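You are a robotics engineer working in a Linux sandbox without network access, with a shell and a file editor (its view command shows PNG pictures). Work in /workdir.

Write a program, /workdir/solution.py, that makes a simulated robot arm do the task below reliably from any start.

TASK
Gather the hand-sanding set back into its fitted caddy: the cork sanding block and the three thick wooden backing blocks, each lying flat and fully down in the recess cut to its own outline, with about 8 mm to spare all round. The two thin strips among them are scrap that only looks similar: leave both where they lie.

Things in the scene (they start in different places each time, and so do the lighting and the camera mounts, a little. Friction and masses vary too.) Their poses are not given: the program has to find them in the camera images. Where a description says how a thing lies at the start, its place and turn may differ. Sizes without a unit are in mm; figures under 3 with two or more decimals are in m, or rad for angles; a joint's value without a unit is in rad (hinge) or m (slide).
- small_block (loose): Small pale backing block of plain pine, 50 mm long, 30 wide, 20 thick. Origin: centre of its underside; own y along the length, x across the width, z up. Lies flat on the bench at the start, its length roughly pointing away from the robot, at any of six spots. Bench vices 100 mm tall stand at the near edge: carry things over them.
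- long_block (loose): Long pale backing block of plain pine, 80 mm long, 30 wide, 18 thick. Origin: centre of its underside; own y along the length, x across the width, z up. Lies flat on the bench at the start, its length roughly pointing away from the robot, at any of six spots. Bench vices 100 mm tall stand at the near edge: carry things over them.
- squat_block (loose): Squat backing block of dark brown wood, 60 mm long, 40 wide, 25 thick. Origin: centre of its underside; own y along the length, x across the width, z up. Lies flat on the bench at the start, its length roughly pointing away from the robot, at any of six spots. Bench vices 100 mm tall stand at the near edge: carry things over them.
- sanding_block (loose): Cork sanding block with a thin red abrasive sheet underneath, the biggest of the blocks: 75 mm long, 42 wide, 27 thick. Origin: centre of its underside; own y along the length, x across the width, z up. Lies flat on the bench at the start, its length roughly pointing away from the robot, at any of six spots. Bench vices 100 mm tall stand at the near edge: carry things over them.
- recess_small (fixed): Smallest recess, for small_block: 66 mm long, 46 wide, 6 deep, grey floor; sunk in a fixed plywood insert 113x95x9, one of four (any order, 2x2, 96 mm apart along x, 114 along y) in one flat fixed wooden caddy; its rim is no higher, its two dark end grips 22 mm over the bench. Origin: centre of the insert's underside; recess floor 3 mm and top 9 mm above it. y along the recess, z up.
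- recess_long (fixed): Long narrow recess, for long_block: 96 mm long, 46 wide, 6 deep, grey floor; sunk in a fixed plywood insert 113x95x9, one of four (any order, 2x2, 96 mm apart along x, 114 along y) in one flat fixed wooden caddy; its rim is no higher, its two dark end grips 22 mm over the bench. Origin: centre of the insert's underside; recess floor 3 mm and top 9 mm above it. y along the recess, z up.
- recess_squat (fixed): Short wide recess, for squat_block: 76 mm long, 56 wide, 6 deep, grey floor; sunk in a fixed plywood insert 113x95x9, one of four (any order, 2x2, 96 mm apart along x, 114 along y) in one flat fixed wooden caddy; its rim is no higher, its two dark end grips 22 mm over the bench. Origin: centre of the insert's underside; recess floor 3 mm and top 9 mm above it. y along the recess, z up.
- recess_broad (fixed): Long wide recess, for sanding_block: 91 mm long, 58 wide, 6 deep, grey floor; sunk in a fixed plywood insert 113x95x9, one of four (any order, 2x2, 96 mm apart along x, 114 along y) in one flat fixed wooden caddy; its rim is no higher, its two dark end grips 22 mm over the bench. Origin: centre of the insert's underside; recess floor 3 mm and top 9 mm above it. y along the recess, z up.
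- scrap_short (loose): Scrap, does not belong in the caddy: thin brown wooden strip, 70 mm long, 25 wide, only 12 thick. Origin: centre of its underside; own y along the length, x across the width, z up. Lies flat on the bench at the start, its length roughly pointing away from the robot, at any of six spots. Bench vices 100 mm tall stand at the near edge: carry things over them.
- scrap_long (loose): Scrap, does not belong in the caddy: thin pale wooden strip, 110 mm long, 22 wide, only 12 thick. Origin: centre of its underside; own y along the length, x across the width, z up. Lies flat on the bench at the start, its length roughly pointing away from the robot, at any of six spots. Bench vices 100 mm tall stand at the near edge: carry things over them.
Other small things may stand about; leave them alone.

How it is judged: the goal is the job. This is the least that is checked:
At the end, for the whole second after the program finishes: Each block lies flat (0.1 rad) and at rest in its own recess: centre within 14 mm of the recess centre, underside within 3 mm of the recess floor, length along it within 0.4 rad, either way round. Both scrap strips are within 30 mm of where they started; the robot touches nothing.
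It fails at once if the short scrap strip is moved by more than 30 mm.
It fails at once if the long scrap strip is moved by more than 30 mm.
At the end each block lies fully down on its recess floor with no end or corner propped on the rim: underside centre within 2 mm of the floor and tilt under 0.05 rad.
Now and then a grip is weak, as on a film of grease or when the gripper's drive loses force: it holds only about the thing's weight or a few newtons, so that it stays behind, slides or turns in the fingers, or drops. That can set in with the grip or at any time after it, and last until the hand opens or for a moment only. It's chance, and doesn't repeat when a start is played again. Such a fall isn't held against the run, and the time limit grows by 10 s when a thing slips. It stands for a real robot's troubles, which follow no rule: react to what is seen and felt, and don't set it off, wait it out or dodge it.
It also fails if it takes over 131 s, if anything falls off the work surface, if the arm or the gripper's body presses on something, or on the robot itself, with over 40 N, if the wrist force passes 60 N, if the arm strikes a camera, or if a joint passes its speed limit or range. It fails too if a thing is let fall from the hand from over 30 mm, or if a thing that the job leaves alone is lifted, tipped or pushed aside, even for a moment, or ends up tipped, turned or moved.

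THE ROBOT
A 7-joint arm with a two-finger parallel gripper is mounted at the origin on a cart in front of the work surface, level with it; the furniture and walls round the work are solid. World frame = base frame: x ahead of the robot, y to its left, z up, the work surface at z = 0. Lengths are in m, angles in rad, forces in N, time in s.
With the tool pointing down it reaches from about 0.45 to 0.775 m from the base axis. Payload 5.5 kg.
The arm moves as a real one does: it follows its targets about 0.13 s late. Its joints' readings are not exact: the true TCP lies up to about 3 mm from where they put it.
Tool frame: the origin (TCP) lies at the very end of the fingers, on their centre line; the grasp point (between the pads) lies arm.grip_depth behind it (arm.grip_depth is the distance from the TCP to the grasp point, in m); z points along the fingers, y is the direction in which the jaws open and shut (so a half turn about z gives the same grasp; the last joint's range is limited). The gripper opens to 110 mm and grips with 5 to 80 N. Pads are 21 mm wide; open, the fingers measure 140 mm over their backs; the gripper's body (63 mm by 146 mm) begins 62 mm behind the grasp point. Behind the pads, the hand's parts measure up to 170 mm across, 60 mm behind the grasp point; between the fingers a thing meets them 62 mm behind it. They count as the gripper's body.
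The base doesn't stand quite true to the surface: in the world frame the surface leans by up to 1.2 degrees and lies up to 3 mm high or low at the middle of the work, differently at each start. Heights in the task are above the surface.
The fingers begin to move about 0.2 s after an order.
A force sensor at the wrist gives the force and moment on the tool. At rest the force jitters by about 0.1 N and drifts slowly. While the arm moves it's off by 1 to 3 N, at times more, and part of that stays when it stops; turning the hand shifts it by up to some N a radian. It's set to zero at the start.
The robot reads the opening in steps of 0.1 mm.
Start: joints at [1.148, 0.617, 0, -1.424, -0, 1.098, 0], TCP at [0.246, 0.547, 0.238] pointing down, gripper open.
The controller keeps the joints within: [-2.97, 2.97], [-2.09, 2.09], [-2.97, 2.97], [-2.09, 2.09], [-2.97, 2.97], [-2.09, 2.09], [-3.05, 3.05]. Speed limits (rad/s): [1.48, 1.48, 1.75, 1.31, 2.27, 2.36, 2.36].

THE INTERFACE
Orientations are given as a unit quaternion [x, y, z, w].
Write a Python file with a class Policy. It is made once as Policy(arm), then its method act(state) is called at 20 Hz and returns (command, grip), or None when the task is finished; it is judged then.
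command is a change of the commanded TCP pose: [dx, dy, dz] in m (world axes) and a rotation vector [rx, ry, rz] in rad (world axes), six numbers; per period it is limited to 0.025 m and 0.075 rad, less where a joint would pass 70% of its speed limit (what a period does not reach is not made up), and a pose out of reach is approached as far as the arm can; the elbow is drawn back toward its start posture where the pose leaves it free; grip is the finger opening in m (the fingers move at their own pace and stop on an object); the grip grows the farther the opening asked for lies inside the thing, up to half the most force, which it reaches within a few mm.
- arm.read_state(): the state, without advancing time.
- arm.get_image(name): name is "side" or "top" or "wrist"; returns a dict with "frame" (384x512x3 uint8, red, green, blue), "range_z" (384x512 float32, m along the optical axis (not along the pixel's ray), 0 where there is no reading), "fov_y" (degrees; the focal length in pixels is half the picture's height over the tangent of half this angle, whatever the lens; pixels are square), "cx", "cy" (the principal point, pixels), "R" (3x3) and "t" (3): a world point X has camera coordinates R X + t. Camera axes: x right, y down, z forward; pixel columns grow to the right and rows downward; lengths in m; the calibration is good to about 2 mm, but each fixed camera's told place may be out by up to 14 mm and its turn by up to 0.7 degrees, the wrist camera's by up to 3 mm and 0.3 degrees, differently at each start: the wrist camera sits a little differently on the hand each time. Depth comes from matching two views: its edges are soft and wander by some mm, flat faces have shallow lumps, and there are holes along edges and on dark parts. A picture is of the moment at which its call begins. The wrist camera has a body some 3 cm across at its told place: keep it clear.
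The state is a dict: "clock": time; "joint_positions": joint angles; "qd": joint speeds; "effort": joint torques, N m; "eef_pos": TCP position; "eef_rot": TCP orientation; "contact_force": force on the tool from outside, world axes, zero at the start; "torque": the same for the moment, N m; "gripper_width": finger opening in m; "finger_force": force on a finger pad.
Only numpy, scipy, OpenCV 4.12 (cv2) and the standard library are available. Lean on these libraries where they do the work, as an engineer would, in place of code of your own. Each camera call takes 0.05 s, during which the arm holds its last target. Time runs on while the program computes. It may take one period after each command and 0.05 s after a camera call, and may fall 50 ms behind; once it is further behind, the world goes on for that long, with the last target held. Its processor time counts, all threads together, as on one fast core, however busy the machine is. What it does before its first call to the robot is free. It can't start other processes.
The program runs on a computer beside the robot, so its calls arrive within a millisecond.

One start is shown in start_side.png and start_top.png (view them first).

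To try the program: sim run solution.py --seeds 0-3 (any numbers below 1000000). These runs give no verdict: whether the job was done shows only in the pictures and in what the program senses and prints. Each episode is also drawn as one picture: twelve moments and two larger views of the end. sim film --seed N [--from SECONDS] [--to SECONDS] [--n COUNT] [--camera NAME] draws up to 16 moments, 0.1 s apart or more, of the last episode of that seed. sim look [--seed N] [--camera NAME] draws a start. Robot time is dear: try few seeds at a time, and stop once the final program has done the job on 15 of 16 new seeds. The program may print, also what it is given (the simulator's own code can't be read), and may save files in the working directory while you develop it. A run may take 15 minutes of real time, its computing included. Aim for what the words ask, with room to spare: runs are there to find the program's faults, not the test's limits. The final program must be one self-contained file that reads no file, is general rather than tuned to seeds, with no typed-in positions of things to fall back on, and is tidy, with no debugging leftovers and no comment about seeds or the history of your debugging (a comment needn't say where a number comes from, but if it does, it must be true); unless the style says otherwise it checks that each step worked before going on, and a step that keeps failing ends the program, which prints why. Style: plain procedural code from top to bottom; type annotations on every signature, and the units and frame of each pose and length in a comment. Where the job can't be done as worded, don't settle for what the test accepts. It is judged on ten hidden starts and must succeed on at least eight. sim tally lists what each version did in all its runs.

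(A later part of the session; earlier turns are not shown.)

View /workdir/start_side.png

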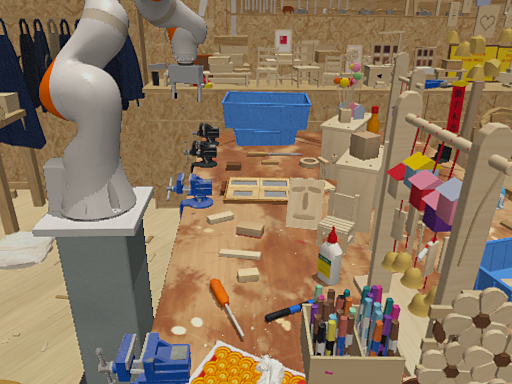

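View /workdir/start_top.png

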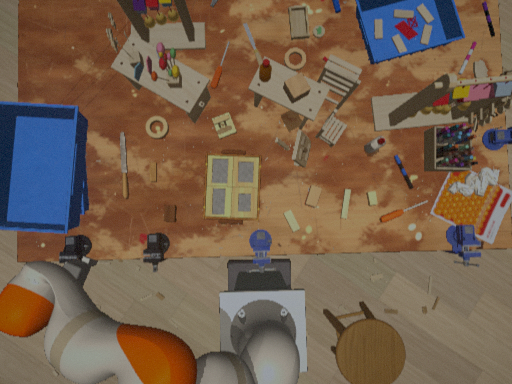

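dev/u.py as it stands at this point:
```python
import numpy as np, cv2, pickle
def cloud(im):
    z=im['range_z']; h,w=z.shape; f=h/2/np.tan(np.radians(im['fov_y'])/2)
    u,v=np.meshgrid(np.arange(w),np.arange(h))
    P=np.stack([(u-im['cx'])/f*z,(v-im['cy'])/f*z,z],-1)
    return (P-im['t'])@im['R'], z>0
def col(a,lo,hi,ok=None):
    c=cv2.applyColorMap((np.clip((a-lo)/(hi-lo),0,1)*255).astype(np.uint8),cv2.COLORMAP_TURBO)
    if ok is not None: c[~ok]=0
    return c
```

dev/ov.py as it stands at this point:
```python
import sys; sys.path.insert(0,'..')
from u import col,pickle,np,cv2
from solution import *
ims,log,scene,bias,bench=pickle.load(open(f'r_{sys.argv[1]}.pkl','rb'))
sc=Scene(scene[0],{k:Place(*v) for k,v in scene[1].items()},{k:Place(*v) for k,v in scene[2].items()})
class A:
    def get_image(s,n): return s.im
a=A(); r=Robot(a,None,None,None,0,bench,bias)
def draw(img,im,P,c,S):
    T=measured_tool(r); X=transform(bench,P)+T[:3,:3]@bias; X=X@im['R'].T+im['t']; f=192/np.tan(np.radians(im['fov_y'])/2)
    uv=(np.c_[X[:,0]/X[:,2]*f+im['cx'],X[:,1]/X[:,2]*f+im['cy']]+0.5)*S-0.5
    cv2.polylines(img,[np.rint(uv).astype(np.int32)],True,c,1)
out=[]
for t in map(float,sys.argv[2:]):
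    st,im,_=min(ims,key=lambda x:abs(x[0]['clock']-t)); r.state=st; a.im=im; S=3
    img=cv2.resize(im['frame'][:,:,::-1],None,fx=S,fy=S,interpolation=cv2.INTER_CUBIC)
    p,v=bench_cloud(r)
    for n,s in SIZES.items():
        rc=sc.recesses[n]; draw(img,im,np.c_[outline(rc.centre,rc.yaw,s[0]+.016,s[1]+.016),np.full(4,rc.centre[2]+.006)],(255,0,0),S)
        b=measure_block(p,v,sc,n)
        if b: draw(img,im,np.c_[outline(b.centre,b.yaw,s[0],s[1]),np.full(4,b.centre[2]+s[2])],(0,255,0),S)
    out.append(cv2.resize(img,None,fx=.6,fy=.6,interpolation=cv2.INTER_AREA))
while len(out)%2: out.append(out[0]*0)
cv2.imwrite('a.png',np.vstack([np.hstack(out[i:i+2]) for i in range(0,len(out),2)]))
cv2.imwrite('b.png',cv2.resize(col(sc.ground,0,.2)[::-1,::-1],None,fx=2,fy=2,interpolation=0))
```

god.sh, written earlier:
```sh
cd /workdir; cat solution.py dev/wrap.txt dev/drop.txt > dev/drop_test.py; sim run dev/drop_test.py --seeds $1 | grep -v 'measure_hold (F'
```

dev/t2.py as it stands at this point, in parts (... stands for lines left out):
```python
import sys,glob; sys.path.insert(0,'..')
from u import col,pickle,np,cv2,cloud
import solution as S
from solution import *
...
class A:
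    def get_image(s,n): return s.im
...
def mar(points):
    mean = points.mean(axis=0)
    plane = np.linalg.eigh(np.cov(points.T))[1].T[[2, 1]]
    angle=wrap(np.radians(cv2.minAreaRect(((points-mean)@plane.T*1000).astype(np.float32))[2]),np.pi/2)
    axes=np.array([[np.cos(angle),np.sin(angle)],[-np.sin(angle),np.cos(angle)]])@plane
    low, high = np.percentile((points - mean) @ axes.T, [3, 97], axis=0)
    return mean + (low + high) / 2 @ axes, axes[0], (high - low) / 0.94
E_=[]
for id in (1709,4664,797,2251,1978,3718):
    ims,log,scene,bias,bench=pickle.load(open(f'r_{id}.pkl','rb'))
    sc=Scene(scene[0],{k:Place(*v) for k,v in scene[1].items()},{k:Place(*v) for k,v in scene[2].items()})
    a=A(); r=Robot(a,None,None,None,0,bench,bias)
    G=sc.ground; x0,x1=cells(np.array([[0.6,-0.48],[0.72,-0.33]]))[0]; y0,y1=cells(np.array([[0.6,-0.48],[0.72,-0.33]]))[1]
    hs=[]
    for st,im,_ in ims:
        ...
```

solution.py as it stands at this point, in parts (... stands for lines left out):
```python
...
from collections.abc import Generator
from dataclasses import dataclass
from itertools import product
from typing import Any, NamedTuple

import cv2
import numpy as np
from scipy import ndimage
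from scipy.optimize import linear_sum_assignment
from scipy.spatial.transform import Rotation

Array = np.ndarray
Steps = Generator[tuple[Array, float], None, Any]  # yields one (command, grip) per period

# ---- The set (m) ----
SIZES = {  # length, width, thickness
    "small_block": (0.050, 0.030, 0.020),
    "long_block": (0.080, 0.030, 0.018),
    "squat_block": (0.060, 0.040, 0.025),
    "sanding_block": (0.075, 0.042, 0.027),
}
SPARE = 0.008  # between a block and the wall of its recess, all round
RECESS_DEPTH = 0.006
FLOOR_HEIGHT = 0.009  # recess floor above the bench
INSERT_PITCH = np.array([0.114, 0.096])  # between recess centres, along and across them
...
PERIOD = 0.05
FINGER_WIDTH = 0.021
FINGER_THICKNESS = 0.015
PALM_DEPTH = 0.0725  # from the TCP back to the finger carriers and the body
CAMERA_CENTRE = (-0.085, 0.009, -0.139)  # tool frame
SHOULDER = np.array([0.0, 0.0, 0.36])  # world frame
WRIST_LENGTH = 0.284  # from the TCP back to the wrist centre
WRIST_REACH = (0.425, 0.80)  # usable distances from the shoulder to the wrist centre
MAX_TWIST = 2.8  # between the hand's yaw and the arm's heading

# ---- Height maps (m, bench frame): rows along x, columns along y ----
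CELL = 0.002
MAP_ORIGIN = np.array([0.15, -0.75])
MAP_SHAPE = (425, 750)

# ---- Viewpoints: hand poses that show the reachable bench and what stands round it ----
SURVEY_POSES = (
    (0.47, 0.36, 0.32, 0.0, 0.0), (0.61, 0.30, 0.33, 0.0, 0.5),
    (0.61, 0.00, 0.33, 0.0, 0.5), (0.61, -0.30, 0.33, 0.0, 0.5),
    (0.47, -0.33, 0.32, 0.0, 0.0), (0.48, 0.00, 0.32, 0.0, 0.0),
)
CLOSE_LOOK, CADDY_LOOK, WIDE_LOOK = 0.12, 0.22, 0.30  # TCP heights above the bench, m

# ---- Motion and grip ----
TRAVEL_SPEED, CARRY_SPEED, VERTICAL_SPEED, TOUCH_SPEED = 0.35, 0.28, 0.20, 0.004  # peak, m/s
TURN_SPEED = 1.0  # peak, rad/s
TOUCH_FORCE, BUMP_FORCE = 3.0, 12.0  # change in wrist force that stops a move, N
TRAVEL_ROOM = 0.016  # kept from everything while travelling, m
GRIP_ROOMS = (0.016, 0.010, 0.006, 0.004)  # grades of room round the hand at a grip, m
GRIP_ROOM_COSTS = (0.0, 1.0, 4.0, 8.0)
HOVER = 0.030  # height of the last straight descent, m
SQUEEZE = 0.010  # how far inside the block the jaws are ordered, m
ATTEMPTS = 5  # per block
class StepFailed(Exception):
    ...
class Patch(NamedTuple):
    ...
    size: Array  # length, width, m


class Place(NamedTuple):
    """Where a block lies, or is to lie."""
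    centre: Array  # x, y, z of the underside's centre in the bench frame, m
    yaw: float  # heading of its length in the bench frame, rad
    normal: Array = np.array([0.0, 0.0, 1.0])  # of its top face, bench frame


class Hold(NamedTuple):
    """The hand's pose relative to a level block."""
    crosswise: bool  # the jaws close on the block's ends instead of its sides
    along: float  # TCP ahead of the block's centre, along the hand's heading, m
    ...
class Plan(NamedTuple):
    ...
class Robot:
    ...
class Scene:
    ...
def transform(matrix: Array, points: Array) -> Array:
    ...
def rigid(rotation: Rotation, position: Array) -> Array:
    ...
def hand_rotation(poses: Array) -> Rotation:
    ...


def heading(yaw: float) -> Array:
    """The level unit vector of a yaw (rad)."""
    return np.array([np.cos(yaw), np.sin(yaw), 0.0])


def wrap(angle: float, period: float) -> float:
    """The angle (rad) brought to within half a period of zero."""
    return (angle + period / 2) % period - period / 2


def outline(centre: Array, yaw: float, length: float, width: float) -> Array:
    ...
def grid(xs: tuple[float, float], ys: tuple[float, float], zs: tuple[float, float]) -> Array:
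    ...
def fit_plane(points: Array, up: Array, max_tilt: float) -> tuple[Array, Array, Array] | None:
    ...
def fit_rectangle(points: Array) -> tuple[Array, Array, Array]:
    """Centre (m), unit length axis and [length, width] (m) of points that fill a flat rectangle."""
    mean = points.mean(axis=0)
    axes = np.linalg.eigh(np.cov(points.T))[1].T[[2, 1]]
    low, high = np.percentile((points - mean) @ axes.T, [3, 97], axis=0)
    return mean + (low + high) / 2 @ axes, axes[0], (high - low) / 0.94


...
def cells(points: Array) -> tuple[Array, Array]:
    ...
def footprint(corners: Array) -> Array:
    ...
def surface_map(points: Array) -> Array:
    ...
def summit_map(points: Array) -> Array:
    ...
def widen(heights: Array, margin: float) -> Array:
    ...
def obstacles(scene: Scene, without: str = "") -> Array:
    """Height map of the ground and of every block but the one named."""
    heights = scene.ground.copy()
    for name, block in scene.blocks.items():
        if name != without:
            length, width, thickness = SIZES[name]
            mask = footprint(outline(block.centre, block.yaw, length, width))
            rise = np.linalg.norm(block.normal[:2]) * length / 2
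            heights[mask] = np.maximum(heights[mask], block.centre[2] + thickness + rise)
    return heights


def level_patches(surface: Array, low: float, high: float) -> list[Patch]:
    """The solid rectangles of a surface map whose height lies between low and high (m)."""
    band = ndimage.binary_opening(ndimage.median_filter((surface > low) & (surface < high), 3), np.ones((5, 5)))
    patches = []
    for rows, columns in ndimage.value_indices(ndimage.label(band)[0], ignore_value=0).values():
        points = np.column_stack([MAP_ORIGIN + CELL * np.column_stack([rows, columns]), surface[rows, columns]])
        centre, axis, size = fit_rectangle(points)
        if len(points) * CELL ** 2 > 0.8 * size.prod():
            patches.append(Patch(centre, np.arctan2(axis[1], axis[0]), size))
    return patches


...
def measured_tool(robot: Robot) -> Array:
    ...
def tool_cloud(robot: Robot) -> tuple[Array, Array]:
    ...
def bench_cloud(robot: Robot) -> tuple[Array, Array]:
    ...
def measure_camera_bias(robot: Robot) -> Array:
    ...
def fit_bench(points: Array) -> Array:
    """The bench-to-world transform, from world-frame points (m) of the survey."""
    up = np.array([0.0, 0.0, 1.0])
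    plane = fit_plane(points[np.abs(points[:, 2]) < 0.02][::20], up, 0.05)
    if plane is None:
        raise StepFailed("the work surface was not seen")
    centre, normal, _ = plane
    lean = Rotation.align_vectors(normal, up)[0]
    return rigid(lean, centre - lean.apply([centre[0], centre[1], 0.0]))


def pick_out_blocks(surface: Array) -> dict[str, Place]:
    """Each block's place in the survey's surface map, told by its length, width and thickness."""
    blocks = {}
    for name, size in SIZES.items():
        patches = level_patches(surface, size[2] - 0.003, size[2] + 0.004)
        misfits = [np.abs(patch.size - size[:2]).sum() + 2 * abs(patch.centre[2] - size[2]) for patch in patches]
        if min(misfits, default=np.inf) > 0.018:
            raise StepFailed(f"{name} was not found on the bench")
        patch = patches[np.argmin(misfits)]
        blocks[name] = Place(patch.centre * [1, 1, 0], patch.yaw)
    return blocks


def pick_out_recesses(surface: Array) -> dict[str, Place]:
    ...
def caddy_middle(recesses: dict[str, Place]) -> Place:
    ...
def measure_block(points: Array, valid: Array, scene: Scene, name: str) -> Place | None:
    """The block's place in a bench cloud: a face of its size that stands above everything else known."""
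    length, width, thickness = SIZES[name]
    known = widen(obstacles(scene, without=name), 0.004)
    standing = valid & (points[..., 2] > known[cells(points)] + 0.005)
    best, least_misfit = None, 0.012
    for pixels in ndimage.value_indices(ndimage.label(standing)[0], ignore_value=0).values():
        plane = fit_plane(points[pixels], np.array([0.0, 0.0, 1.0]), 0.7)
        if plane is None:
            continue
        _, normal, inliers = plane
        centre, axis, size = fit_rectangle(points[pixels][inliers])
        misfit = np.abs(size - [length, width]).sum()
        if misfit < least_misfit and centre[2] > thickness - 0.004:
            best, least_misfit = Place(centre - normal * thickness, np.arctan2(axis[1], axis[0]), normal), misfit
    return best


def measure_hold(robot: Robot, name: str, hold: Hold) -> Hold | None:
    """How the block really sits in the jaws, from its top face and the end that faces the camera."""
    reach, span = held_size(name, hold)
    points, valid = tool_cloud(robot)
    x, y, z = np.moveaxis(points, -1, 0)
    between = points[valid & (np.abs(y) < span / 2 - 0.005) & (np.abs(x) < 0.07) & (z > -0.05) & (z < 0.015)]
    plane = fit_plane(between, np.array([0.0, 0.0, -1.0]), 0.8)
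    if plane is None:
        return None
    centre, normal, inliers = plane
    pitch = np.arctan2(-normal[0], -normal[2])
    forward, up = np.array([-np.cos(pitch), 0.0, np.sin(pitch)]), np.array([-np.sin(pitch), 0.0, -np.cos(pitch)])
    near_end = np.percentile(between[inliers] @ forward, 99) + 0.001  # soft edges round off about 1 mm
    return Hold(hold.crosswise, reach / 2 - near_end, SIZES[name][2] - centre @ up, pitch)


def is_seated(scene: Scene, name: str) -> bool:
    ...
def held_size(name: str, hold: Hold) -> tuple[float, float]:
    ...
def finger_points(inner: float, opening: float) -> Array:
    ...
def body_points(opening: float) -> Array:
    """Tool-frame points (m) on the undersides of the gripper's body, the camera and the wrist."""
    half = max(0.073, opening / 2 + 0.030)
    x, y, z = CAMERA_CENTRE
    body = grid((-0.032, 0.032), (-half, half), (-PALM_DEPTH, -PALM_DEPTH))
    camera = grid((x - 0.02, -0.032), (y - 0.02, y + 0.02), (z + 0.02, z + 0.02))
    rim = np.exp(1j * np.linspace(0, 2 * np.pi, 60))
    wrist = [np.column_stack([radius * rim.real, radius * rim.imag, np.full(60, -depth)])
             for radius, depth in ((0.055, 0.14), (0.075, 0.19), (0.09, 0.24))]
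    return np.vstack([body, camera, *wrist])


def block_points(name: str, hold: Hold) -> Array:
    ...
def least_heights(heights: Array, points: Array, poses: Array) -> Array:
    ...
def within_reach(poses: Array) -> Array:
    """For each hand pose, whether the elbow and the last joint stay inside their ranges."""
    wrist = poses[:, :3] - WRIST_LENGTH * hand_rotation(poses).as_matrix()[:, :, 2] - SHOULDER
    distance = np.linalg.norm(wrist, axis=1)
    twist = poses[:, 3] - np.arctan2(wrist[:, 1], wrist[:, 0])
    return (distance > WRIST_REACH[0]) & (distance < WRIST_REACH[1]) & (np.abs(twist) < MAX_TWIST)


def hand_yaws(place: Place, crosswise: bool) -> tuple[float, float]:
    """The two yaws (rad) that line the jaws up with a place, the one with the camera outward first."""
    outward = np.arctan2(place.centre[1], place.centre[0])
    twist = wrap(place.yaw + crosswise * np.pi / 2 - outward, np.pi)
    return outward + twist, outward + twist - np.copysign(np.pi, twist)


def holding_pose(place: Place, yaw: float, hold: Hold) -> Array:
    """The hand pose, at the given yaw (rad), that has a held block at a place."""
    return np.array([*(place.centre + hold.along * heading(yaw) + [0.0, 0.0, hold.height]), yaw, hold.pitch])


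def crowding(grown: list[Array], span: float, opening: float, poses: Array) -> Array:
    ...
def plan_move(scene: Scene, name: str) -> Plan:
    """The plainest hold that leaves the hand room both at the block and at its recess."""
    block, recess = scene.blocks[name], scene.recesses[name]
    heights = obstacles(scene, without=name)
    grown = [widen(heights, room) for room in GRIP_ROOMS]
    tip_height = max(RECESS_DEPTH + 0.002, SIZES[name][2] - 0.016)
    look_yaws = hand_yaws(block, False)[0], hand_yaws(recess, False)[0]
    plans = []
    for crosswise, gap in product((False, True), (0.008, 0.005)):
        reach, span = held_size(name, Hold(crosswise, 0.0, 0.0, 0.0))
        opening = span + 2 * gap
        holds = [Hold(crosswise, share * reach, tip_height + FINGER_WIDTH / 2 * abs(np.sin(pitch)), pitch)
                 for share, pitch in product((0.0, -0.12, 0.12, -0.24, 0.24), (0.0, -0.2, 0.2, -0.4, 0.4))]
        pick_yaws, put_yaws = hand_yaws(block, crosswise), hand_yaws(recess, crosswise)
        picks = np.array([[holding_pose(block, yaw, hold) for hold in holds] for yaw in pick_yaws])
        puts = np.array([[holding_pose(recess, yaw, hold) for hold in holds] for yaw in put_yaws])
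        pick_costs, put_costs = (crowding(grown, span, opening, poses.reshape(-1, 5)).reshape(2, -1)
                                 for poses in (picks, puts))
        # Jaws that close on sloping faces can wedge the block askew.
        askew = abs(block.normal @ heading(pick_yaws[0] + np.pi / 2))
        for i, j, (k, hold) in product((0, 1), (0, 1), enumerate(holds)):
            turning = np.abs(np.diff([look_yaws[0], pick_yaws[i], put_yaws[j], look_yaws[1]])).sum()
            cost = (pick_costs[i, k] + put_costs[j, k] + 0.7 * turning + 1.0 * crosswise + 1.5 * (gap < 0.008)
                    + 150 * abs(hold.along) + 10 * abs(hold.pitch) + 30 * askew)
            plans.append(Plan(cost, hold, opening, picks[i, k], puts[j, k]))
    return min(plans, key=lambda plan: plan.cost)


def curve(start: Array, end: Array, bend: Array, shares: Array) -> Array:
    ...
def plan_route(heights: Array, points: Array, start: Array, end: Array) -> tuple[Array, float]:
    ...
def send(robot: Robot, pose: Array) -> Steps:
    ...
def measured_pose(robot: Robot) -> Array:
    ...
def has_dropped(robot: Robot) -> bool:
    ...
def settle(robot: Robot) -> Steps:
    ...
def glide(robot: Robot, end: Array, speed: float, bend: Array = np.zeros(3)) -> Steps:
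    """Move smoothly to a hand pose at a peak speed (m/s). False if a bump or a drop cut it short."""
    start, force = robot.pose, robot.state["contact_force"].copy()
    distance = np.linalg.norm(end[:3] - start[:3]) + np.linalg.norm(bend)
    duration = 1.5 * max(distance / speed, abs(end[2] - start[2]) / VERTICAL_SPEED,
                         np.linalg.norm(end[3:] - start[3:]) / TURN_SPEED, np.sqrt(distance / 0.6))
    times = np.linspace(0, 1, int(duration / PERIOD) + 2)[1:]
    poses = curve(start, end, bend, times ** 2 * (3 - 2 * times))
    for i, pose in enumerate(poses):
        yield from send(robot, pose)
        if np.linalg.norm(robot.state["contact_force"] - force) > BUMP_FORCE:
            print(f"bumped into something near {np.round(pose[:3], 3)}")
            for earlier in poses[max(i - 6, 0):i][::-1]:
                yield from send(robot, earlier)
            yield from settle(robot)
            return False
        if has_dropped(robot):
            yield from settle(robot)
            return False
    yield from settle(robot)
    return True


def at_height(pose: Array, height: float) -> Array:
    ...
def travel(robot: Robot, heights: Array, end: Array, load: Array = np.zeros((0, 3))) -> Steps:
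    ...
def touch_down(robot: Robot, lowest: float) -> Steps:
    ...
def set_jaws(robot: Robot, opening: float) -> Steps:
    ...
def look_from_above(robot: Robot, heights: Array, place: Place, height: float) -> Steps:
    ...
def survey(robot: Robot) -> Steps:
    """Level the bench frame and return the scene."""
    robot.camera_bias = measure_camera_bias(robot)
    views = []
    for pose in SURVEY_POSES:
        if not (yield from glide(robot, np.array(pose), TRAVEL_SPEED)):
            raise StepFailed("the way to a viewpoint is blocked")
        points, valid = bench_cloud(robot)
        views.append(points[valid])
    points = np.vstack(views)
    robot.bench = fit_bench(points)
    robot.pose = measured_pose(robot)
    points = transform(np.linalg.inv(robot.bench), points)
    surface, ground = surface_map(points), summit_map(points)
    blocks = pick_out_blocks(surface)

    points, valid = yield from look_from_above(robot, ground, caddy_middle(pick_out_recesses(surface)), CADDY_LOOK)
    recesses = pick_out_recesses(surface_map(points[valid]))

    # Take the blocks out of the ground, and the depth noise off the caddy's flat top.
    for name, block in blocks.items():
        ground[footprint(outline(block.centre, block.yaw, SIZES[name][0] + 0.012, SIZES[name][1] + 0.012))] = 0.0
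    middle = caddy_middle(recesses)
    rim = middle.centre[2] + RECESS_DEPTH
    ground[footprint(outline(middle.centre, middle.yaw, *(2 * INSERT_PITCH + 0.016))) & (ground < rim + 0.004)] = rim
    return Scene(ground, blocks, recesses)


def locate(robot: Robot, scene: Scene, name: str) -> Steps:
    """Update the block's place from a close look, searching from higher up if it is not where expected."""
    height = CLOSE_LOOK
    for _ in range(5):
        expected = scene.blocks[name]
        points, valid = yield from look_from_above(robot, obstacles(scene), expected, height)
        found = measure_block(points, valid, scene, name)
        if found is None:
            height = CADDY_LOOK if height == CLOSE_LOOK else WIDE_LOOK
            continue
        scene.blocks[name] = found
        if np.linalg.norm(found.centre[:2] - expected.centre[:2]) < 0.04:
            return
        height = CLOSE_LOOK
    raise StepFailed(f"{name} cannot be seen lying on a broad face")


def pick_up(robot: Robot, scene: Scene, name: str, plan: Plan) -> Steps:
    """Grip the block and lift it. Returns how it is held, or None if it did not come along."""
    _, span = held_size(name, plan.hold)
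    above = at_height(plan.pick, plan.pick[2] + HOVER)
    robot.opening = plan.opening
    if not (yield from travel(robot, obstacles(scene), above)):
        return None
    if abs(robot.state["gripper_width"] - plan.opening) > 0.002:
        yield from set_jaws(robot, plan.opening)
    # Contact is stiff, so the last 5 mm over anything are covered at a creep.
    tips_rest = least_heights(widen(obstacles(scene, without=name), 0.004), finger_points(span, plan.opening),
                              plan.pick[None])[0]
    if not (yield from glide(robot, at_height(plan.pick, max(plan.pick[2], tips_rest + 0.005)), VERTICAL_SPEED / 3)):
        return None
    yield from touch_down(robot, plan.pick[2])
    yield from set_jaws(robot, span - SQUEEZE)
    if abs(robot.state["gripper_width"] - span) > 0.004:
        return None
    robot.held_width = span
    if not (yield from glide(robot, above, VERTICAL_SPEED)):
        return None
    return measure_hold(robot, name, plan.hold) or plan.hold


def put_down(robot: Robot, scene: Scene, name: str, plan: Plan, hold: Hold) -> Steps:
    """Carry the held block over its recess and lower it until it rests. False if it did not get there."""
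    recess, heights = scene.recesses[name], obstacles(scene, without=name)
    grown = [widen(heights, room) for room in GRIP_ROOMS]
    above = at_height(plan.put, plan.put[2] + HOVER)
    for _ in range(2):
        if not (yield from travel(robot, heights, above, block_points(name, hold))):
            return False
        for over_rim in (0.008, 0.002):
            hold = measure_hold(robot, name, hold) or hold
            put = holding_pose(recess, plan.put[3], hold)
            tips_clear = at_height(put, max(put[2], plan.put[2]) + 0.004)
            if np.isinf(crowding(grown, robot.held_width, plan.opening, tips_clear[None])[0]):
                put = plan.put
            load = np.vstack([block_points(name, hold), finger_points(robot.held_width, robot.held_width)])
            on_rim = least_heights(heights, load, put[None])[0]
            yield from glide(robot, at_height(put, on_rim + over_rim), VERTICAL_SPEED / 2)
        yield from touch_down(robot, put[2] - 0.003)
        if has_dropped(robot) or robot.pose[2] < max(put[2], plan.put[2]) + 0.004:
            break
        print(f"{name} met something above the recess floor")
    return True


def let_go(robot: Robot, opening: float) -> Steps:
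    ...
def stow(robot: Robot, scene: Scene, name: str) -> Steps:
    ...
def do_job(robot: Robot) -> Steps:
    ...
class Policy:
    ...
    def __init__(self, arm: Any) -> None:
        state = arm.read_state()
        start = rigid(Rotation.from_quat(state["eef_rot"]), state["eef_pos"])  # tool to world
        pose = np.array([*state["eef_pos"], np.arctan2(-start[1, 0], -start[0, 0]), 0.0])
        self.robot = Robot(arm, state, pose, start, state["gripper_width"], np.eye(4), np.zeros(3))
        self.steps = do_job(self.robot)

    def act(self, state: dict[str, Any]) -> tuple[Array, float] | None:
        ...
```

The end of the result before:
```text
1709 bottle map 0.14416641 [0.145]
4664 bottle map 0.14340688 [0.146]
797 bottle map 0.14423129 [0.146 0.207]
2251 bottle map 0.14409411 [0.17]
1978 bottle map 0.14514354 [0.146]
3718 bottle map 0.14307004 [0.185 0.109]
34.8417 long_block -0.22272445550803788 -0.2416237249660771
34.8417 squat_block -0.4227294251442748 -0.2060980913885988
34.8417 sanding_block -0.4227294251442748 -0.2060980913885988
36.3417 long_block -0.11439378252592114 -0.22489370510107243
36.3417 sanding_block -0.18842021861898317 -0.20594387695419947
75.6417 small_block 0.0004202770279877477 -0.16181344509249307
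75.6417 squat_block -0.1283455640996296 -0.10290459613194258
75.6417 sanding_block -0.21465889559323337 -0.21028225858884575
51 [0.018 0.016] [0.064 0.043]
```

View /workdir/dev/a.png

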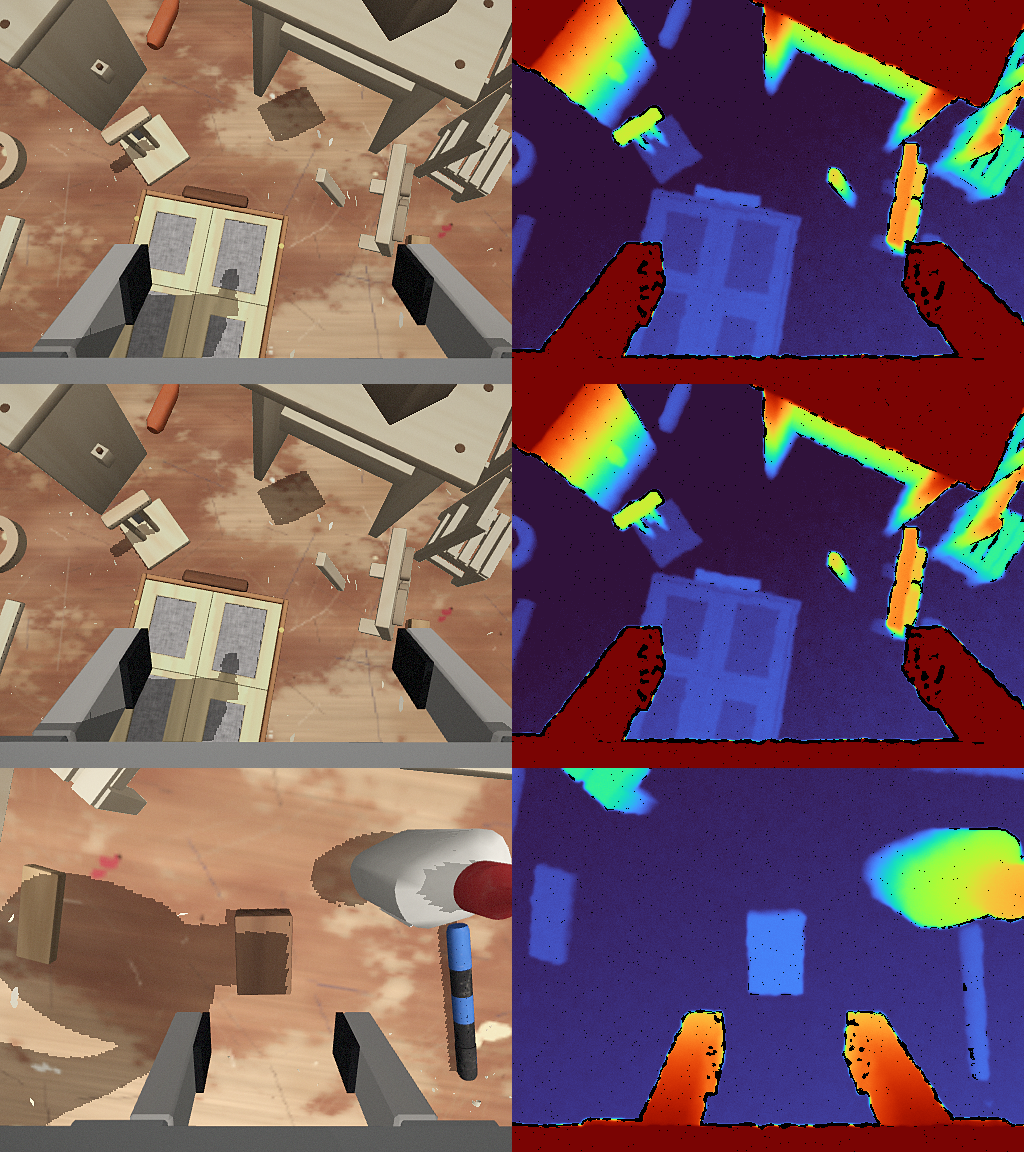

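```bash
cd /workdir; python3 - <<'E'
s=open('solution.py').read()
def rep(a,b):
    global s
    assert s.count(a)==1,a
    s=s.replace(a,b)
rep('''    axes = np.linalg.eigh(np.cov(points.T))[1].T[[2, 1]]
''','''    plane = np.linalg.eigh(np.cov(points.T))[1].T[[2, 1]]
    turn = wrap(np.radians(cv2.minAreaRect(((points - mean) @ plane.T * 1000).astype(np.float32))[2]), np.pi / 2)
    axes = np.array([heading(turn), heading(turn + np.pi / 2)])[:, :2] @ plane
''')
rep("expected.centre[:2]) < 0.04:","expected.centre[:2]) < 0.015:")
rep('''def measure_hold(robot: Robot, name: str, hold: Hold) -> Hold | None:
    """How the block really sits in the jaws, from its top face and the end that faces the camera."""
''','''def measure_hold(robot: Robot, heights: Array, name: str, hold: Hold) -> Hold | None:
    """How the block sits in the jaws above a height map, from its top face and the end nearest the camera."""
''')
rep('''    x, y, z = np.moveaxis(points, -1, 0)
    between = points[valid & (np.abs(y) < span / 2 - 0.005) & (np.abs(x) < 0.07) & (z > -0.05) & (z < 0.015)]
''','''    x, y, z = np.moveaxis(points, -1, 0)
    between = points[valid & (np.abs(y) < span / 2 - 0.005) & (np.abs(x) < 0.07) & (z > -0.05) & (z < 0.025)]
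    over_bench = transform(np.linalg.inv(robot.bench) @ measured_tool(robot), between)
    between = between[over_bench[:, 2] > heights[cells(over_bench)] + 0.006]
''')
rep('''    return Hold(hold.crosswise, reach / 2 - near_end, SIZES[name][2] - centre @ up, pitch)
''','''    along, depth = reach / 2 - near_end, centre @ up
    if abs(along) > reach / 2 + FINGER_WIDTH / 2 or depth < -FINGER_WIDTH / 2:
        return None
    return Hold(hold.crosswise, along, SIZES[name][2] - depth, pitch)
''')
rep("hold = measure_hold(robot, name, hold) or hold","hold = measure_hold(robot, heights, name, hold) or hold")
rep("return measure_hold(robot, name, plan.hold) or plan.hold","return measure_hold(robot, heights, name, plan.hold) or plan.hold")
rep('''    above = at_height(plan.pick, plan.pick[2] + HOVER)
''','''    heights = obstacles(scene, without=name)
    above = at_height(plan.pick, plan.pick[2] + HOVER)
''')
rep('''least_heights(widen(obstacles(scene, without=name), 0.004), finger_points(span, plan.opening),
                              plan.pick[None])[0]''','''least_heights(widen(heights, 0.004), finger_points(span, plan.opening), plan.pick[None])[0]''')
rep('''    surface, ground = surface_map(points), summit_map(points)
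    blocks = pick_out_blocks(surface)

    points, valid = yield from look_from_above(robot, ground, caddy_middle(pick_out_recesses(surface)), CADDY_LOOK)
    recesses = pick_out_recesses(surface_map(points[valid]))
''','''    surface = surface_map(points)
    blocks = pick_out_blocks(surface)

    middle = caddy_middle(pick_out_recesses(surface))
    closer, valid = yield from look_from_above(robot, summit_map(points), middle, CADDY_LOOK)
    recesses = pick_out_recesses(surface_map(closer[valid]))
    ground = summit_map(np.vstack([points, closer[valid]]))
''')
open('solution.py','w').write(s)
E
cd dev; cat > mc.py <<'E'
import sys; sys.path.insert(0,'..')
from u import col,pickle,np,cv2
from solution import *
np.set_printoptions(precision=3, suppress=True, linewidth=200)
ims,log,scene,bias,bench=pickle.load(open('r_3718.pkl','rb'))
G0=scene[0].copy(); G0[G0<0.035]=0
rng=np.random.default_rng(1); bad=0; costs=[]; tall=widen(G0,0.004)
for it in range(400):
    while True:
        c=np.array([rng.uniform(.49,.64),rng.uniform(.01,.19),.009]); yaw=rng.uniform(-.26,.26)
        if widen(G0,0.0)[footprint(outline(c,yaw,.27,.20))].max()==0: break
    G=G0.copy(); m=footprint(outline(c,yaw,.244,.208)); G[m]=np.maximum(G[m],.015)
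    for s in (1,-1): m=footprint(outline(c+s*.13*heading(yaw),yaw,.018,.09)); G[m]=np.maximum(G[m],.023)
    names=list(rng.permutation(list(SIZES)))
    R={n:Place(c+a*.057*heading(yaw)+b*.048*heading(yaw+np.pi/2),yaw) for n,(a,b) in zip(names,product((1,-1),(1,-1)))}
    n=names[rng.integers(4)]; L,W,H=SIZES[n]
    while True:
        p=np.array([rng.uniform(.34,.63),rng.uniform(-.47,.48),0]); y=rng.uniform(-.7,.7)
        if .45<np.linalg.norm(p)<.74 and (p[1]>.24 or p[1]<-.1) and G[footprint(outline(p,y,L+.05,W+.05))].max()==0: break
    B=dict(R); B[n]=Place(p,y)
    pl=plan_move(Scene(G,B,R),n); costs.append(pl.cost)
    if pl.cost>12: print(n,p,round(y,2),R[n].centre,round(yaw,2),round(pl.cost,1),np.array(pl.hold))
print(np.histogram(costs,[0,1,3,6,12,100,np.inf])[0])
E
python3 mc.py
```

```text
[317  44  33   6   0   0]
```

```bash
cd /workdir; sed -i 's/level_patches(surface, size\[2\] - 0.003, size\[2\] + 0.004)/level_patches(surface, size[2] - 0.004, size[2] + 0.004)/' solution.py
python3 - <<'E'
s=open('/workdir/dev/drop.txt').read()
s=s.replace("dist=rng.uniform(0.03,0.16)","dist=rng.uniform(0.165,0.205); mid=caddy_middle(scene.recesses)").replace("np.linalg.norm(robot.state['eef_pos'][:2]-plan.put[:2])<dist","abs((robot.state['eef_pos']-mid.centre)@heading(mid.yaw+np.pi/2))<dist")
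open('/workdir/dev/drop.txt','w').write(s)
E
bash dev/god.sh 12,25
```

```text
seed 12: ran (113.97 s, 0.52 s of it while the program computed)
  peaks (forces smoothed over 0.04 s; joint_speed as a share of its limit): {'wrist_N': 10.52, 'joint_speed': 0.68}
  printed:
        18.3 measure_block ('long_block', array([ 0.5305, -0.3838,  0.001 ]), 0.06, array([ 0.0008, -0.0002]))
        18.3 plan_move ('long_block', 0.2, (False, array([0.   , 0.008, 0.   ])), 0.046, 0.06, -0.15)
        WEAK 21.37 [ 0.53   -0.3833  0.0481]
        DROP 23.82 [ 0.547  -0.0018  0.0552]
    long_block did not get to its recess
        26.2 measure_block ('long_block', array([0.5736, 0.0591, 0.0007]), -0.16, array([-0.0018, -0.0025]))
        26.9 measure_block ('long_block', array([0.5727, 0.0591, 0.0006]), -0.14, array([0.0013, 0.0037]))
        26.9 plan_move ('long_block', 8.3, (True, array([-0.0072,  0.0121,  0.4   ])), 0.096, 1.43, 1.42)
        34.9 measure_hold (True, array([-0.0056,  0.0127,  0.4036]))
        35.8 measure_hold (True, array([-0.0056,  0.0127,  0.4026]))
        36.3 measure_hold (True, array([-0.0056,  0.0127,  0.4043]))
        touch rel put mm -0.6 peak 12.8
        44.1 measure_block ('long_block', 'in recess mm', array([0.4, 2.4, 0.1]), 'yaw', 0.003, 'tilt', array([0.0015, 0.0008]))
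    long_block is seated at 44.1 s
        45.6 measure_block ('small_block', array([0.5656, 0.4113, 0.0004]), 0.47, array([-0.0004,  0.017 ]))
        45.6 plan_move ('small_block', 0.9, (False, array([0.   , 0.008, 0.   ])), 0.046, 0.47, -0.15)
        DROP 48.92 [0.5564 0.3779 0.0414]
        WEAK 49.17 [0.541  0.3182 0.0451]
    small_block did not get to its recess
        51.9 measure_block ('small_block', array([0.5395, 0.3169, 0.0003]), -0.01, array([ 0.0067, -0.005 ]))
        52.8 measure_block ('small_block', array([0.5395, 0.3172, 0.0002]), -0.02, array([0.0052, 0.0114]))
        52.8 plan_move ('small_block', 7.0, (True, array([ 0.0036,  0.0101, -0.2   ])), 0.066, 1.55, 1.42)
        59.9 measure_hold (True, array([ 0.0027,  0.0096, -0.1771]))
        60.8 measure_hold (True, array([ 0.0027,  0.0096, -0.1737]))
        61.3 measure_hold (True, array([ 0.0027,  0.0096, -0.1731]))
        touch rel put mm 0.1 peak 7.0
        68.9 measure_block ('small_block', 'in recess mm', array([-0.3, -0.4, -0.5]), 'yaw', -0.007, 'tilt', array([0.0083, 0.0059]))
    small_block is seated at 68.9 s
        72.0 measure_block ('sanding_block', array([ 0.4997, -0.2448,  0.0013]), 0.9, array([-0.002 ,  0.0061]))
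        72.0 plan_move ('sanding_block', 1.9, (False, array([0.   , 0.011, 0.   ])), 0.058, 0.9, -0.15)
        WEAK 76.52 [ 0.503  -0.0424  0.0563]
        DROP 76.67 [ 0.5037 -0.0014  0.056 ]
    sanding_block did not get to its recess
        81.3 measure_block ('sanding_block', array([0.5063, 0.0682, 0.0084]), -0.12, array([-0.0464, -0.3194]))
        82.1 measure_block ('sanding_block', array([0.5065, 0.0678, 0.0083]), -0.15, array([-0.0422, -0.3207]))
        82.1 plan_move ('sanding_block', 6.4, (True, array([0.    , 0.0131, 0.2   ])), 0.091, 1.42, 1.42)
        WEAK 89.02 [0.5062 0.068  0.0252]
        90.0 measure_hold (True, array([ 0.0067,  0.0133, -0.1558]))
        91.2 measure_hold (True, array([ 0.0067,  0.0158, -0.2399]))
        92.2 measure_hold (True, array([ 0.0067,  0.0159, -0.2405]))
        touch rel put mm 1.0 peak 7.7
        99.5 measure_block ('sanding_block', 'in recess mm', array([0.1, 0.1, 0.2]), 'yaw', -0.017, 'tilt', array([0.0031, 0.0017]))
    sanding_block is seated at 99.5 s
        101.3 measure_block ('squat_block', array([ 0.4644, -0.1433,  0.0002]), 0.1, array([0.005 , 0.0032]))
        101.3 plan_move ('squat_block', 2.3, (False, array([0.    , 0.0111, 0.2   ])), 0.056, 0.1, -0.15)
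        DROP 105.82 [ 0.5288 -0.0028  0.0689]
        WEAK 106.07 [0.5573 0.0588 0.0687]
    squat_block did not get to its recess
        110.2 measure_block ('squat_block', None)
        111.3 measure_block ('squat_block', None)
        112.1 measure_block ('squat_block', None)
        112.4 measure_block ('squat_block', None)
        112.6 measure_block ('squat_block', None)
    stopped: squat_block cannot be seen lying on a broad face
    rec 1170 bias [-0.0014  0.0007  0.    ]
seed 25: ran (57.37 s, 0.52 s of it while the program computed)
  peaks (forces smoothed over 0.04 s; joint_speed as a share of its limit): {'wrist_N': 8.34, 'joint_speed': 0.51}
  printed:
        16.5 measure_block ('sanding_block', array([ 0.5406, -0.2938,  0.0012]), 0.25, array([ 0.001 , -0.0028]))
        16.5 plan_move ('sanding_block', 0.3, (False, array([0.   , 0.011, 0.   ])), 0.058, 0.25, -0.06)
        DROP 20.97 [ 0.5412 -0.1178  0.055 ]
        WEAK 21.22 [ 0.5575 -0.058   0.0545]
    sanding_block did not get to its recess
        23.3 measure_block ('sanding_block', array([ 0.5581, -0.0938,  0.0008]), -0.06, array([ 0.0021, -0.0005]))
        24.3 measure_block ('sanding_block', array([ 0.5576, -0.0949,  0.001 ]), -0.09, array([ 0.0022, -0.0004]))
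        24.3 plan_move ('sanding_block', 9.8, (True, array([-0.0101,  0.0151,  0.4   ])), 0.091, -1.66, -1.63)
        32.8 measure_hold (True, array([-0.0097,  0.0149,  0.3969]))
        34.7 measure_hold (True, array([-0.0097,  0.015 ,  0.3967]))
        35.2 measure_hold (True, array([-0.0097,  0.015 ,  0.3973]))
        touch rel put mm 0.6 peak 10.5
        42.7 measure_block ('sanding_block', 'in recess mm', array([ 1. , -1.5,  0.3]), 'yaw', -0.016, 'tilt', array([-0.0001,  0.0017]))
    sanding_block is seated at 42.7 s
        45.8 measure_block ('long_block', array([ 0.5321, -0.471 ,  0.0009]), -0.6, array([0.0022, 0.0095]))
        45.8 plan_move ('long_block', 0.7, (False, array([0.   , 0.008, 0.   ])), 0.046, -0.6, -0.06)
        DROP 50.82 [ 0.5286 -0.1254  0.0522]
        WEAK 51.07 [ 0.5276 -0.0681  0.0519]
    long_block did not get to its recess
        53.6 measure_block ('long_block', None)
        54.6 measure_block ('long_block', None)
        55.5 measure_block ('long_block', None)
        55.8 measure_block ('long_block', None)
        56.0 measure_block ('long_block', None)
    stopped: long_block cannot be seen lying on a broad face
    rec 1025 bias [0.001  0.0024 0.    ]
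seed 12 drawn, picture: /workdir/pics/film_13_12.png
seed 25 drawn, picture: /workdir/pics/film_13_25.png
2 run
```

```bash
cd /workdir/dev; python3 ov.py 1170 110.2 111.3; cp a.png c.png; python3 ov.py 1025 53.6 54.6; python3 -c "
import cv2,numpy as np; cv2.imwrite('a.png',np.vstack([cv2.imread('c.png'),cv2.imread('a.png')]))"
```

View /workdir/dev/a.png

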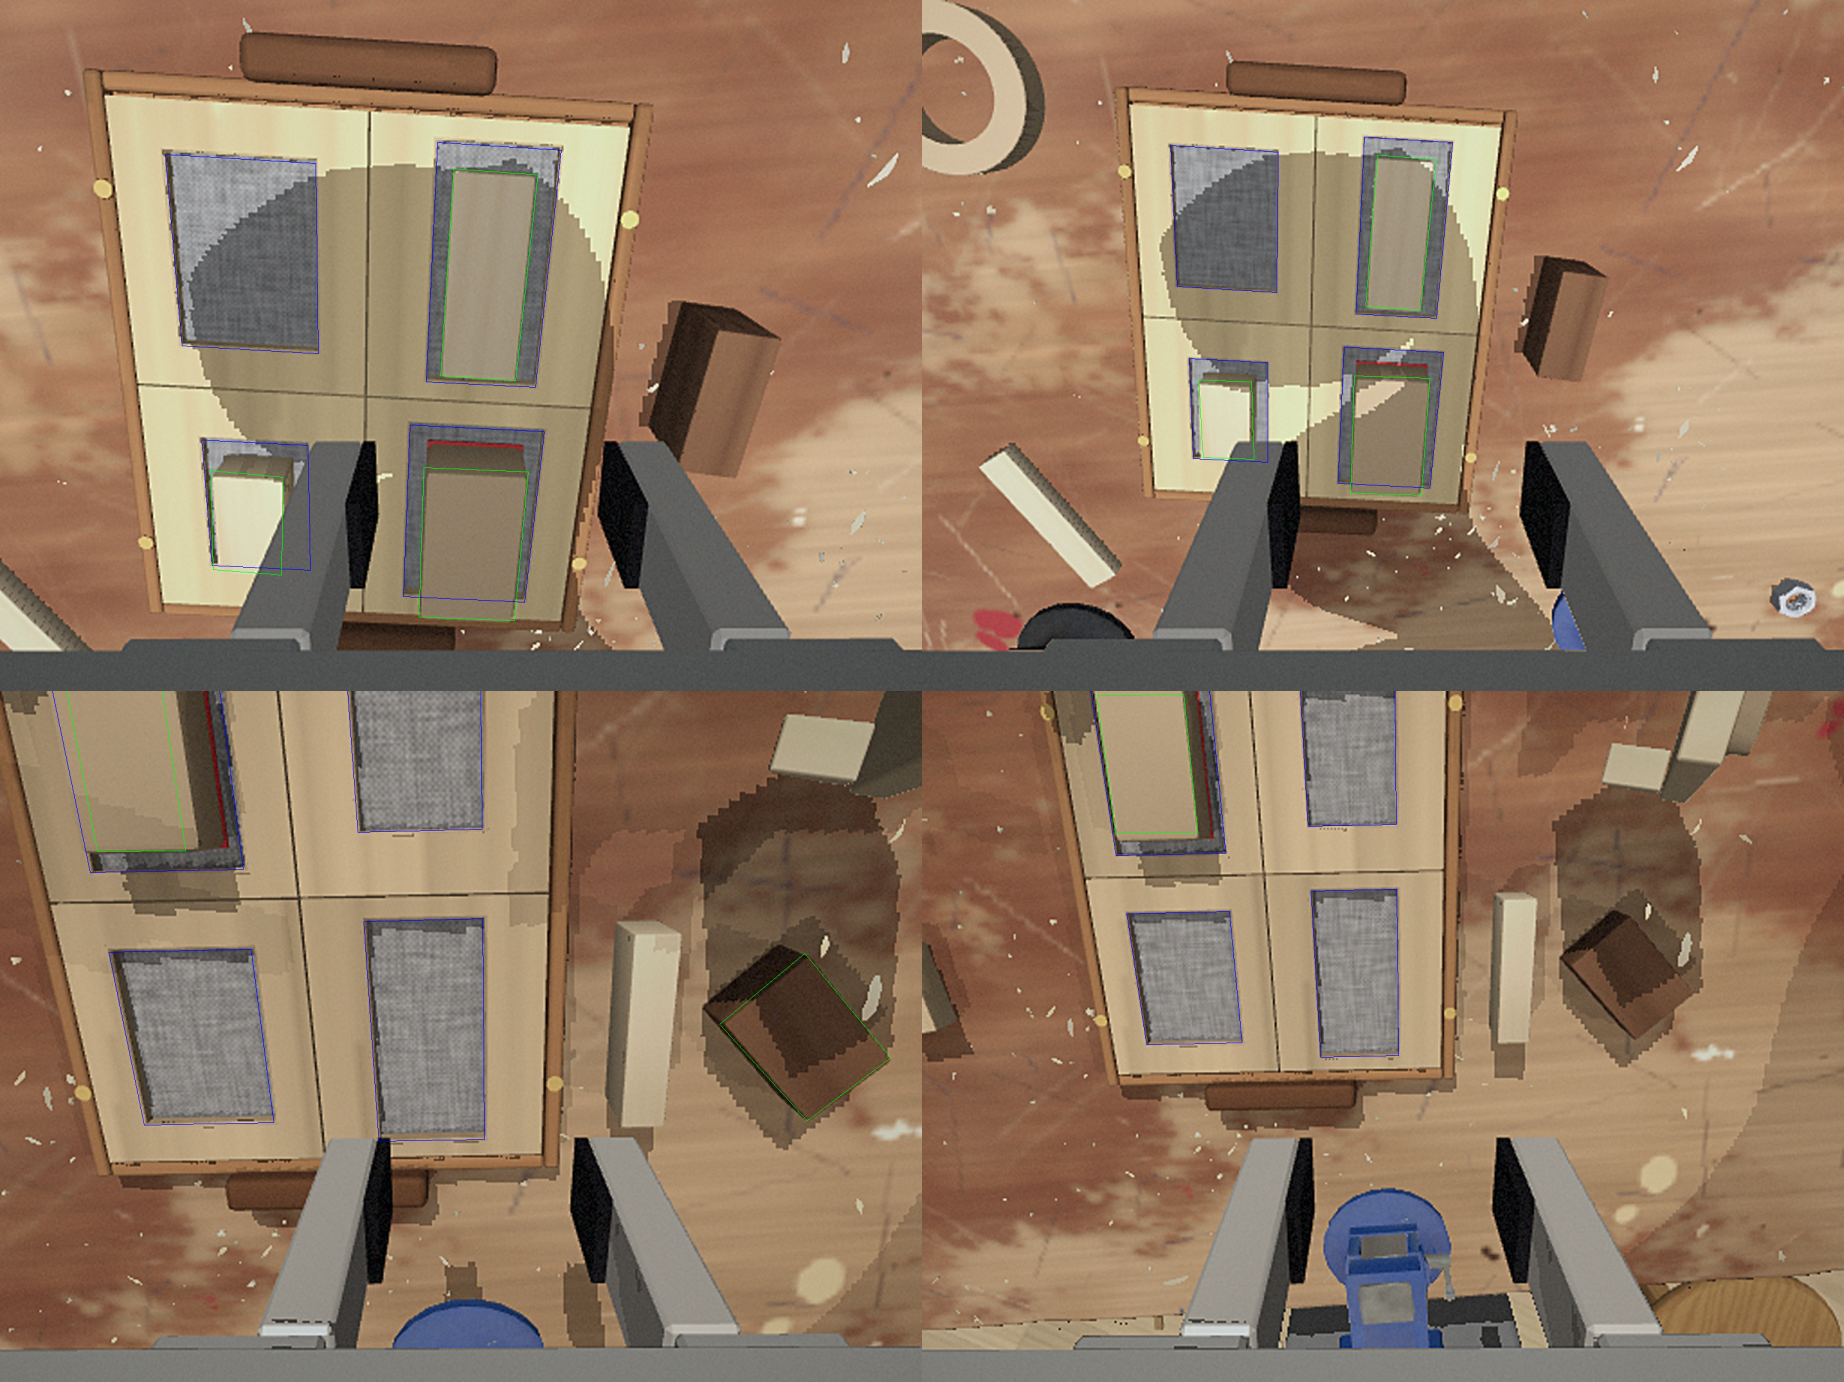

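```bash
cd /workdir; python3 - <<'E'
s=open('solution.py').read()
def rep(a,b):
    global s
    assert s.count(a)==1,a
    s=s.replace(a,b)
rep("0.35, 0.28, 0.20, 0.004","0.35, 0.20, 0.20, 0.004")
rep("TURN_SPEED = 1.0  # peak, rad/s","TURN_SPEEDS = np.array([1.3, 0.8])  # peak, in yaw and in pitch, rad/s")
rep("np.linalg.norm(end[3:] - start[3:]) / TURN_SPEED","np.linalg.norm((end - start)[3:] / TURN_SPEEDS)")
rep("Array = np.ndarray\n","Array = np.ndarray\nUP = np.array([0.0, 0.0, 1.0])\n")
rep("    normal: Array = np.array([0.0, 0.0, 1.0])  # of its top face, bench frame","    normal: Array = UP  # of its broad top face, bench frame; level if it has rolled onto its side")
rep('''    up = np.array([0.0, 0.0, 1.0])
    plane = fit_plane(points[np.abs(points[:, 2]) < 0.02][::20], up, 0.05)''','''    plane = fit_plane(points[np.abs(points[:, 2]) < 0.02][::20], UP, 0.05)''')
rep("align_vectors(normal, up)","align_vectors(normal, UP)")
rep('''            mask = footprint(outline(block.centre, block.yaw, length, width))
            rise = np.linalg.norm(block.normal[:2]) * length / 2
            heights[mask] = np.maximum(heights[mask], block.centre[2] + thickness + rise)
''','''            mask = footprint(outline(block.centre + block.normal * thickness / 2, block.yaw, length, width))
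            top = block.centre[2] + block.normal[2] * thickness + np.linalg.norm(block.normal[:2]) * length / 2
            heights[mask] = np.maximum(heights[mask], top)
''')
rep('''        plane = fit_plane(points[pixels], np.array([0.0, 0.0, 1.0]), 0.7)
''','''        plane = fit_plane(points[pixels], UP, 0.8)
''')
rep('''        misfit = np.abs(size - [length, width]).sum()
        if misfit < least_misfit and centre[2] > thickness - 0.004:
            best, least_misfit = Place(centre - normal * thickness, np.arctan2(axis[1], axis[0]), normal), misfit
''','''        # A dropped block rolls the way it was going, so on its side its top most likely faces its recess.
        sideways = np.cross(normal, axis)
        sideways *= np.sign(sideways @ (UP + 0.2 * heading(bearing(scene.recesses[name].centre - centre))))
        for across, below, top in ((width, thickness, normal), (thickness, width, sideways)):
            misfit = np.abs(size - [length, across]).sum()
            if misfit < least_misfit and centre[2] > below * normal[2] - 0.004:
                best = Place(centre - normal * below / 2 - top * thickness / 2, bearing(axis), top)
                least_misfit = misfit
''')
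rep('''def wrap(angle''','''def bearing(vector: Array) -> float:
    """The yaw (rad) of a vector."""
    return np.arctan2(vector[1], vector[0])


def wrap(angle''')
rep("Patch(centre, np.arctan2(axis[1], axis[0]), size)","Patch(centre, bearing(axis), size)")
rep("outward = np.arctan2(place.centre[1], place.centre[0])","outward = bearing(place.centre)")
rep("np.arctan2(-start[1, 0], -start[0, 0])","bearing(-start[:3, 0])")
rep("plane = fit_plane(between, np.array([0.0, 0.0, -1.0]), 0.8)","plane = fit_plane(between, np.array([-np.sin(hold.pitch), 0.0, -np.cos(hold.pitch)]), 0.8)")
rep('''    rim = np.exp(1j * np.linspace(0, 2 * np.pi, 60))
    wrist = [np.column_stack([radius * rim.real, radius * rim.imag, np.full(60, -depth)])
             for radius, depth in ((0.055, 0.14), (0.075, 0.19), (0.09, 0.24))]
''','''    ring = np.array([heading(angle) for angle in np.linspace(0, 2 * np.pi, 48)])
    wrist = [np.interp(depth, (0.14, 0.24), (0.055, 0.09)) * ring - depth * UP for depth in np.linspace(0.14, 0.34, 11)]
''')
rep('''    return np.array([*(place.centre + hold.along * heading(yaw) + [0.0, 0.0, hold.height]), yaw, hold.pitch])
''','''    lean = np.arctan2(place.normal @ heading(yaw), place.normal[2])
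    forward = np.cos(lean) * heading(yaw) - np.sin(lean) * UP
    return np.array([*(place.centre + hold.along * forward + hold.height * place.normal), yaw, hold.pitch - lean])
''')
rep('''    plans = []
    for crosswise, gap in product((False, True), (0.008, 0.005)):
''','''    # A block on its side is taken by its ends with the hand leaning one way, and put down leaning the other.
    on_side = block.normal[2] < 0.7
    pitches = (-0.6, 0.6, -0.8, 0.8, -1.0, 1.0) if on_side else (0.0, -0.2, 0.2, -0.4, 0.4)
    plans = []
    for crosswise, gap in product((True,) if on_side else (False, True), (0.008, 0.005)):
''')
rep("(0.0, -0.12, 0.12, -0.24, 0.24), (0.0, -0.2, 0.2, -0.4, 0.4))]","(0.0, -0.12, 0.12, -0.24, 0.24), pitches)]")
rep("+ 10 * abs(hold.pitch) + 30 * askew)","+ 5 * (abs(hold.pitch) + abs(picks[i, k, 4])) + 30 * askew)")
rep('''    return (distance > WRIST_REACH[0]) & (distance < WRIST_REACH[1]) & (np.abs(twist) < MAX_TWIST)
''','''    return ((distance > WRIST_REACH[0]) & (distance < WRIST_REACH[1])
            & (np.abs(twist) < MAX_TWIST) & (np.abs(poses[:, 4]) < MAX_PITCH))
''')
rep('"""For each hand pose, whether the elbow and the last joint stay inside their ranges."""','"""For each hand pose, whether the elbow and the wrist joints stay inside their ranges."""')
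rep("MAX_TWIST = 2.8  # between the hand's yaw and the arm's heading\n","MAX_TWIST = 2.8  # between the hand's yaw and the arm's heading\nMAX_PITCH = 1.1\n")
rep("cannot be seen lying on a broad face","cannot be found lying flat or on its side")
open('solution.py','w').write(s)
d=open('dev/drop.txt').read()
d=d.replace("first=name not in _dropped;","first=name not in _dropped and name in ({1170:'squat_block',1025:'long_block'}[_P.id],);")+"\nCARRY_SPEED=0.28\n"
open('dev/drop.txt','w').write(d)
E
cd dev; cat > t3.py <<'E'
import sys,time; sys.path.insert(0,'..')
from u import pickle,np
from solution import *
np.set_printoptions(precision=3, suppress=True, linewidth=200)
class A:
    def get_image(s,n): return s.im
for id,n,ts,done in ((1170,'squat_block',(110.2,111.3),('long_block','small_block','sanding_block')),(1025,'long_block',(53.6,54.6),('sanding_block',))):
    ims,log,scene,bias,bench=pickle.load(open(f'r_{id}.pkl','rb'))
    sc=Scene(scene[0],{k:Place(*v) for k,v in scene[1].items()},{k:Place(*v) for k,v in scene[2].items()})
    for k in done: sc.blocks[k]=sc.recesses[k]
    a=A(); r=Robot(a,None,None,None,0,bench,bias)
    for t in ts:
        r.state,a.im,_=min(ims,key=lambda x:abs(x[0]['clock']-t)); b=measure_block(*bench_cloud(r),sc,n); print(b)
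        sc.blocks[n]=b; t0=time.process_time(); print(plan_move(sc,n),time.process_time()-t0)
E
python3 t3.py; python3 mc.py
```

```text
Place(centre=array([0.563, 0.029, 0.021]), yaw=np.float64(2.89618209128664), normal=array([ 0.243,  0.97 , -0.002]))
Plan(cost=np.float64(13.132402724085024), hold=Hold(crosswise=True, along=0.0, height=np.float64(0.016532238954444993), pitch=0.8), opening=0.076, pick=array([ 0.567,  0.046,  0.021,  1.325, -0.773]), put=array([0.633, 0.222, 0.026, 1.425, 0.8  ])) 0.11946043300000009
Place(centre=array([0.562, 0.029, 0.021]), yaw=np.float64(2.914768067498893), normal=array([ 0.225,  0.974, -0.022]))
Plan(cost=np.float64(13.218658345687482), hold=Hold(crosswise=True, along=0.0, height=np.float64(0.016532238954444993), pitch=0.8), opening=0.076, pick=array([ 0.566,  0.045,  0.02 ,  1.344, -0.793]), put=array([0.633, 0.222, 0.026, 1.425, 0.8  ])) 0.11908571199999995
Place(centre=array([ 0.525, -0.093,  0.015]), yaw=np.float64(3.0966164722248073), normal=array([ 0.045,  0.999, -0.022]))
Plan(cost=np.float64(12.2514218865312), hold=Hold(crosswise=True, along=-0.0072, height=np.float64(0.016835445340482914), pitch=1.0), opening=0.096, pick=array([ 0.526, -0.076,  0.022,  1.526, -0.592]), put=array([ 0.525, -0.004,  0.026,  1.512,  1.   ])) 0.10718297499999996
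Place(centre=array([ 0.524, -0.092,  0.015]), yaw=np.float64(3.093912354104073), normal=array([ 0.048,  0.999, -0.019]))
Plan(cost=np.float64(12.234018115287148), hold=Hold(crosswise=True, along=-0.0072, height=np.float64(0.016835445340482914), pitch=1.0), opening=0.096, pick=array([ 0.525, -0.075,  0.022,  1.523, -0.589]), put=array([ 0.525, -0.004,  0.026,  1.512,  1.   ])) 0.11011288499999994
[317  44  34   5   0   0]
```

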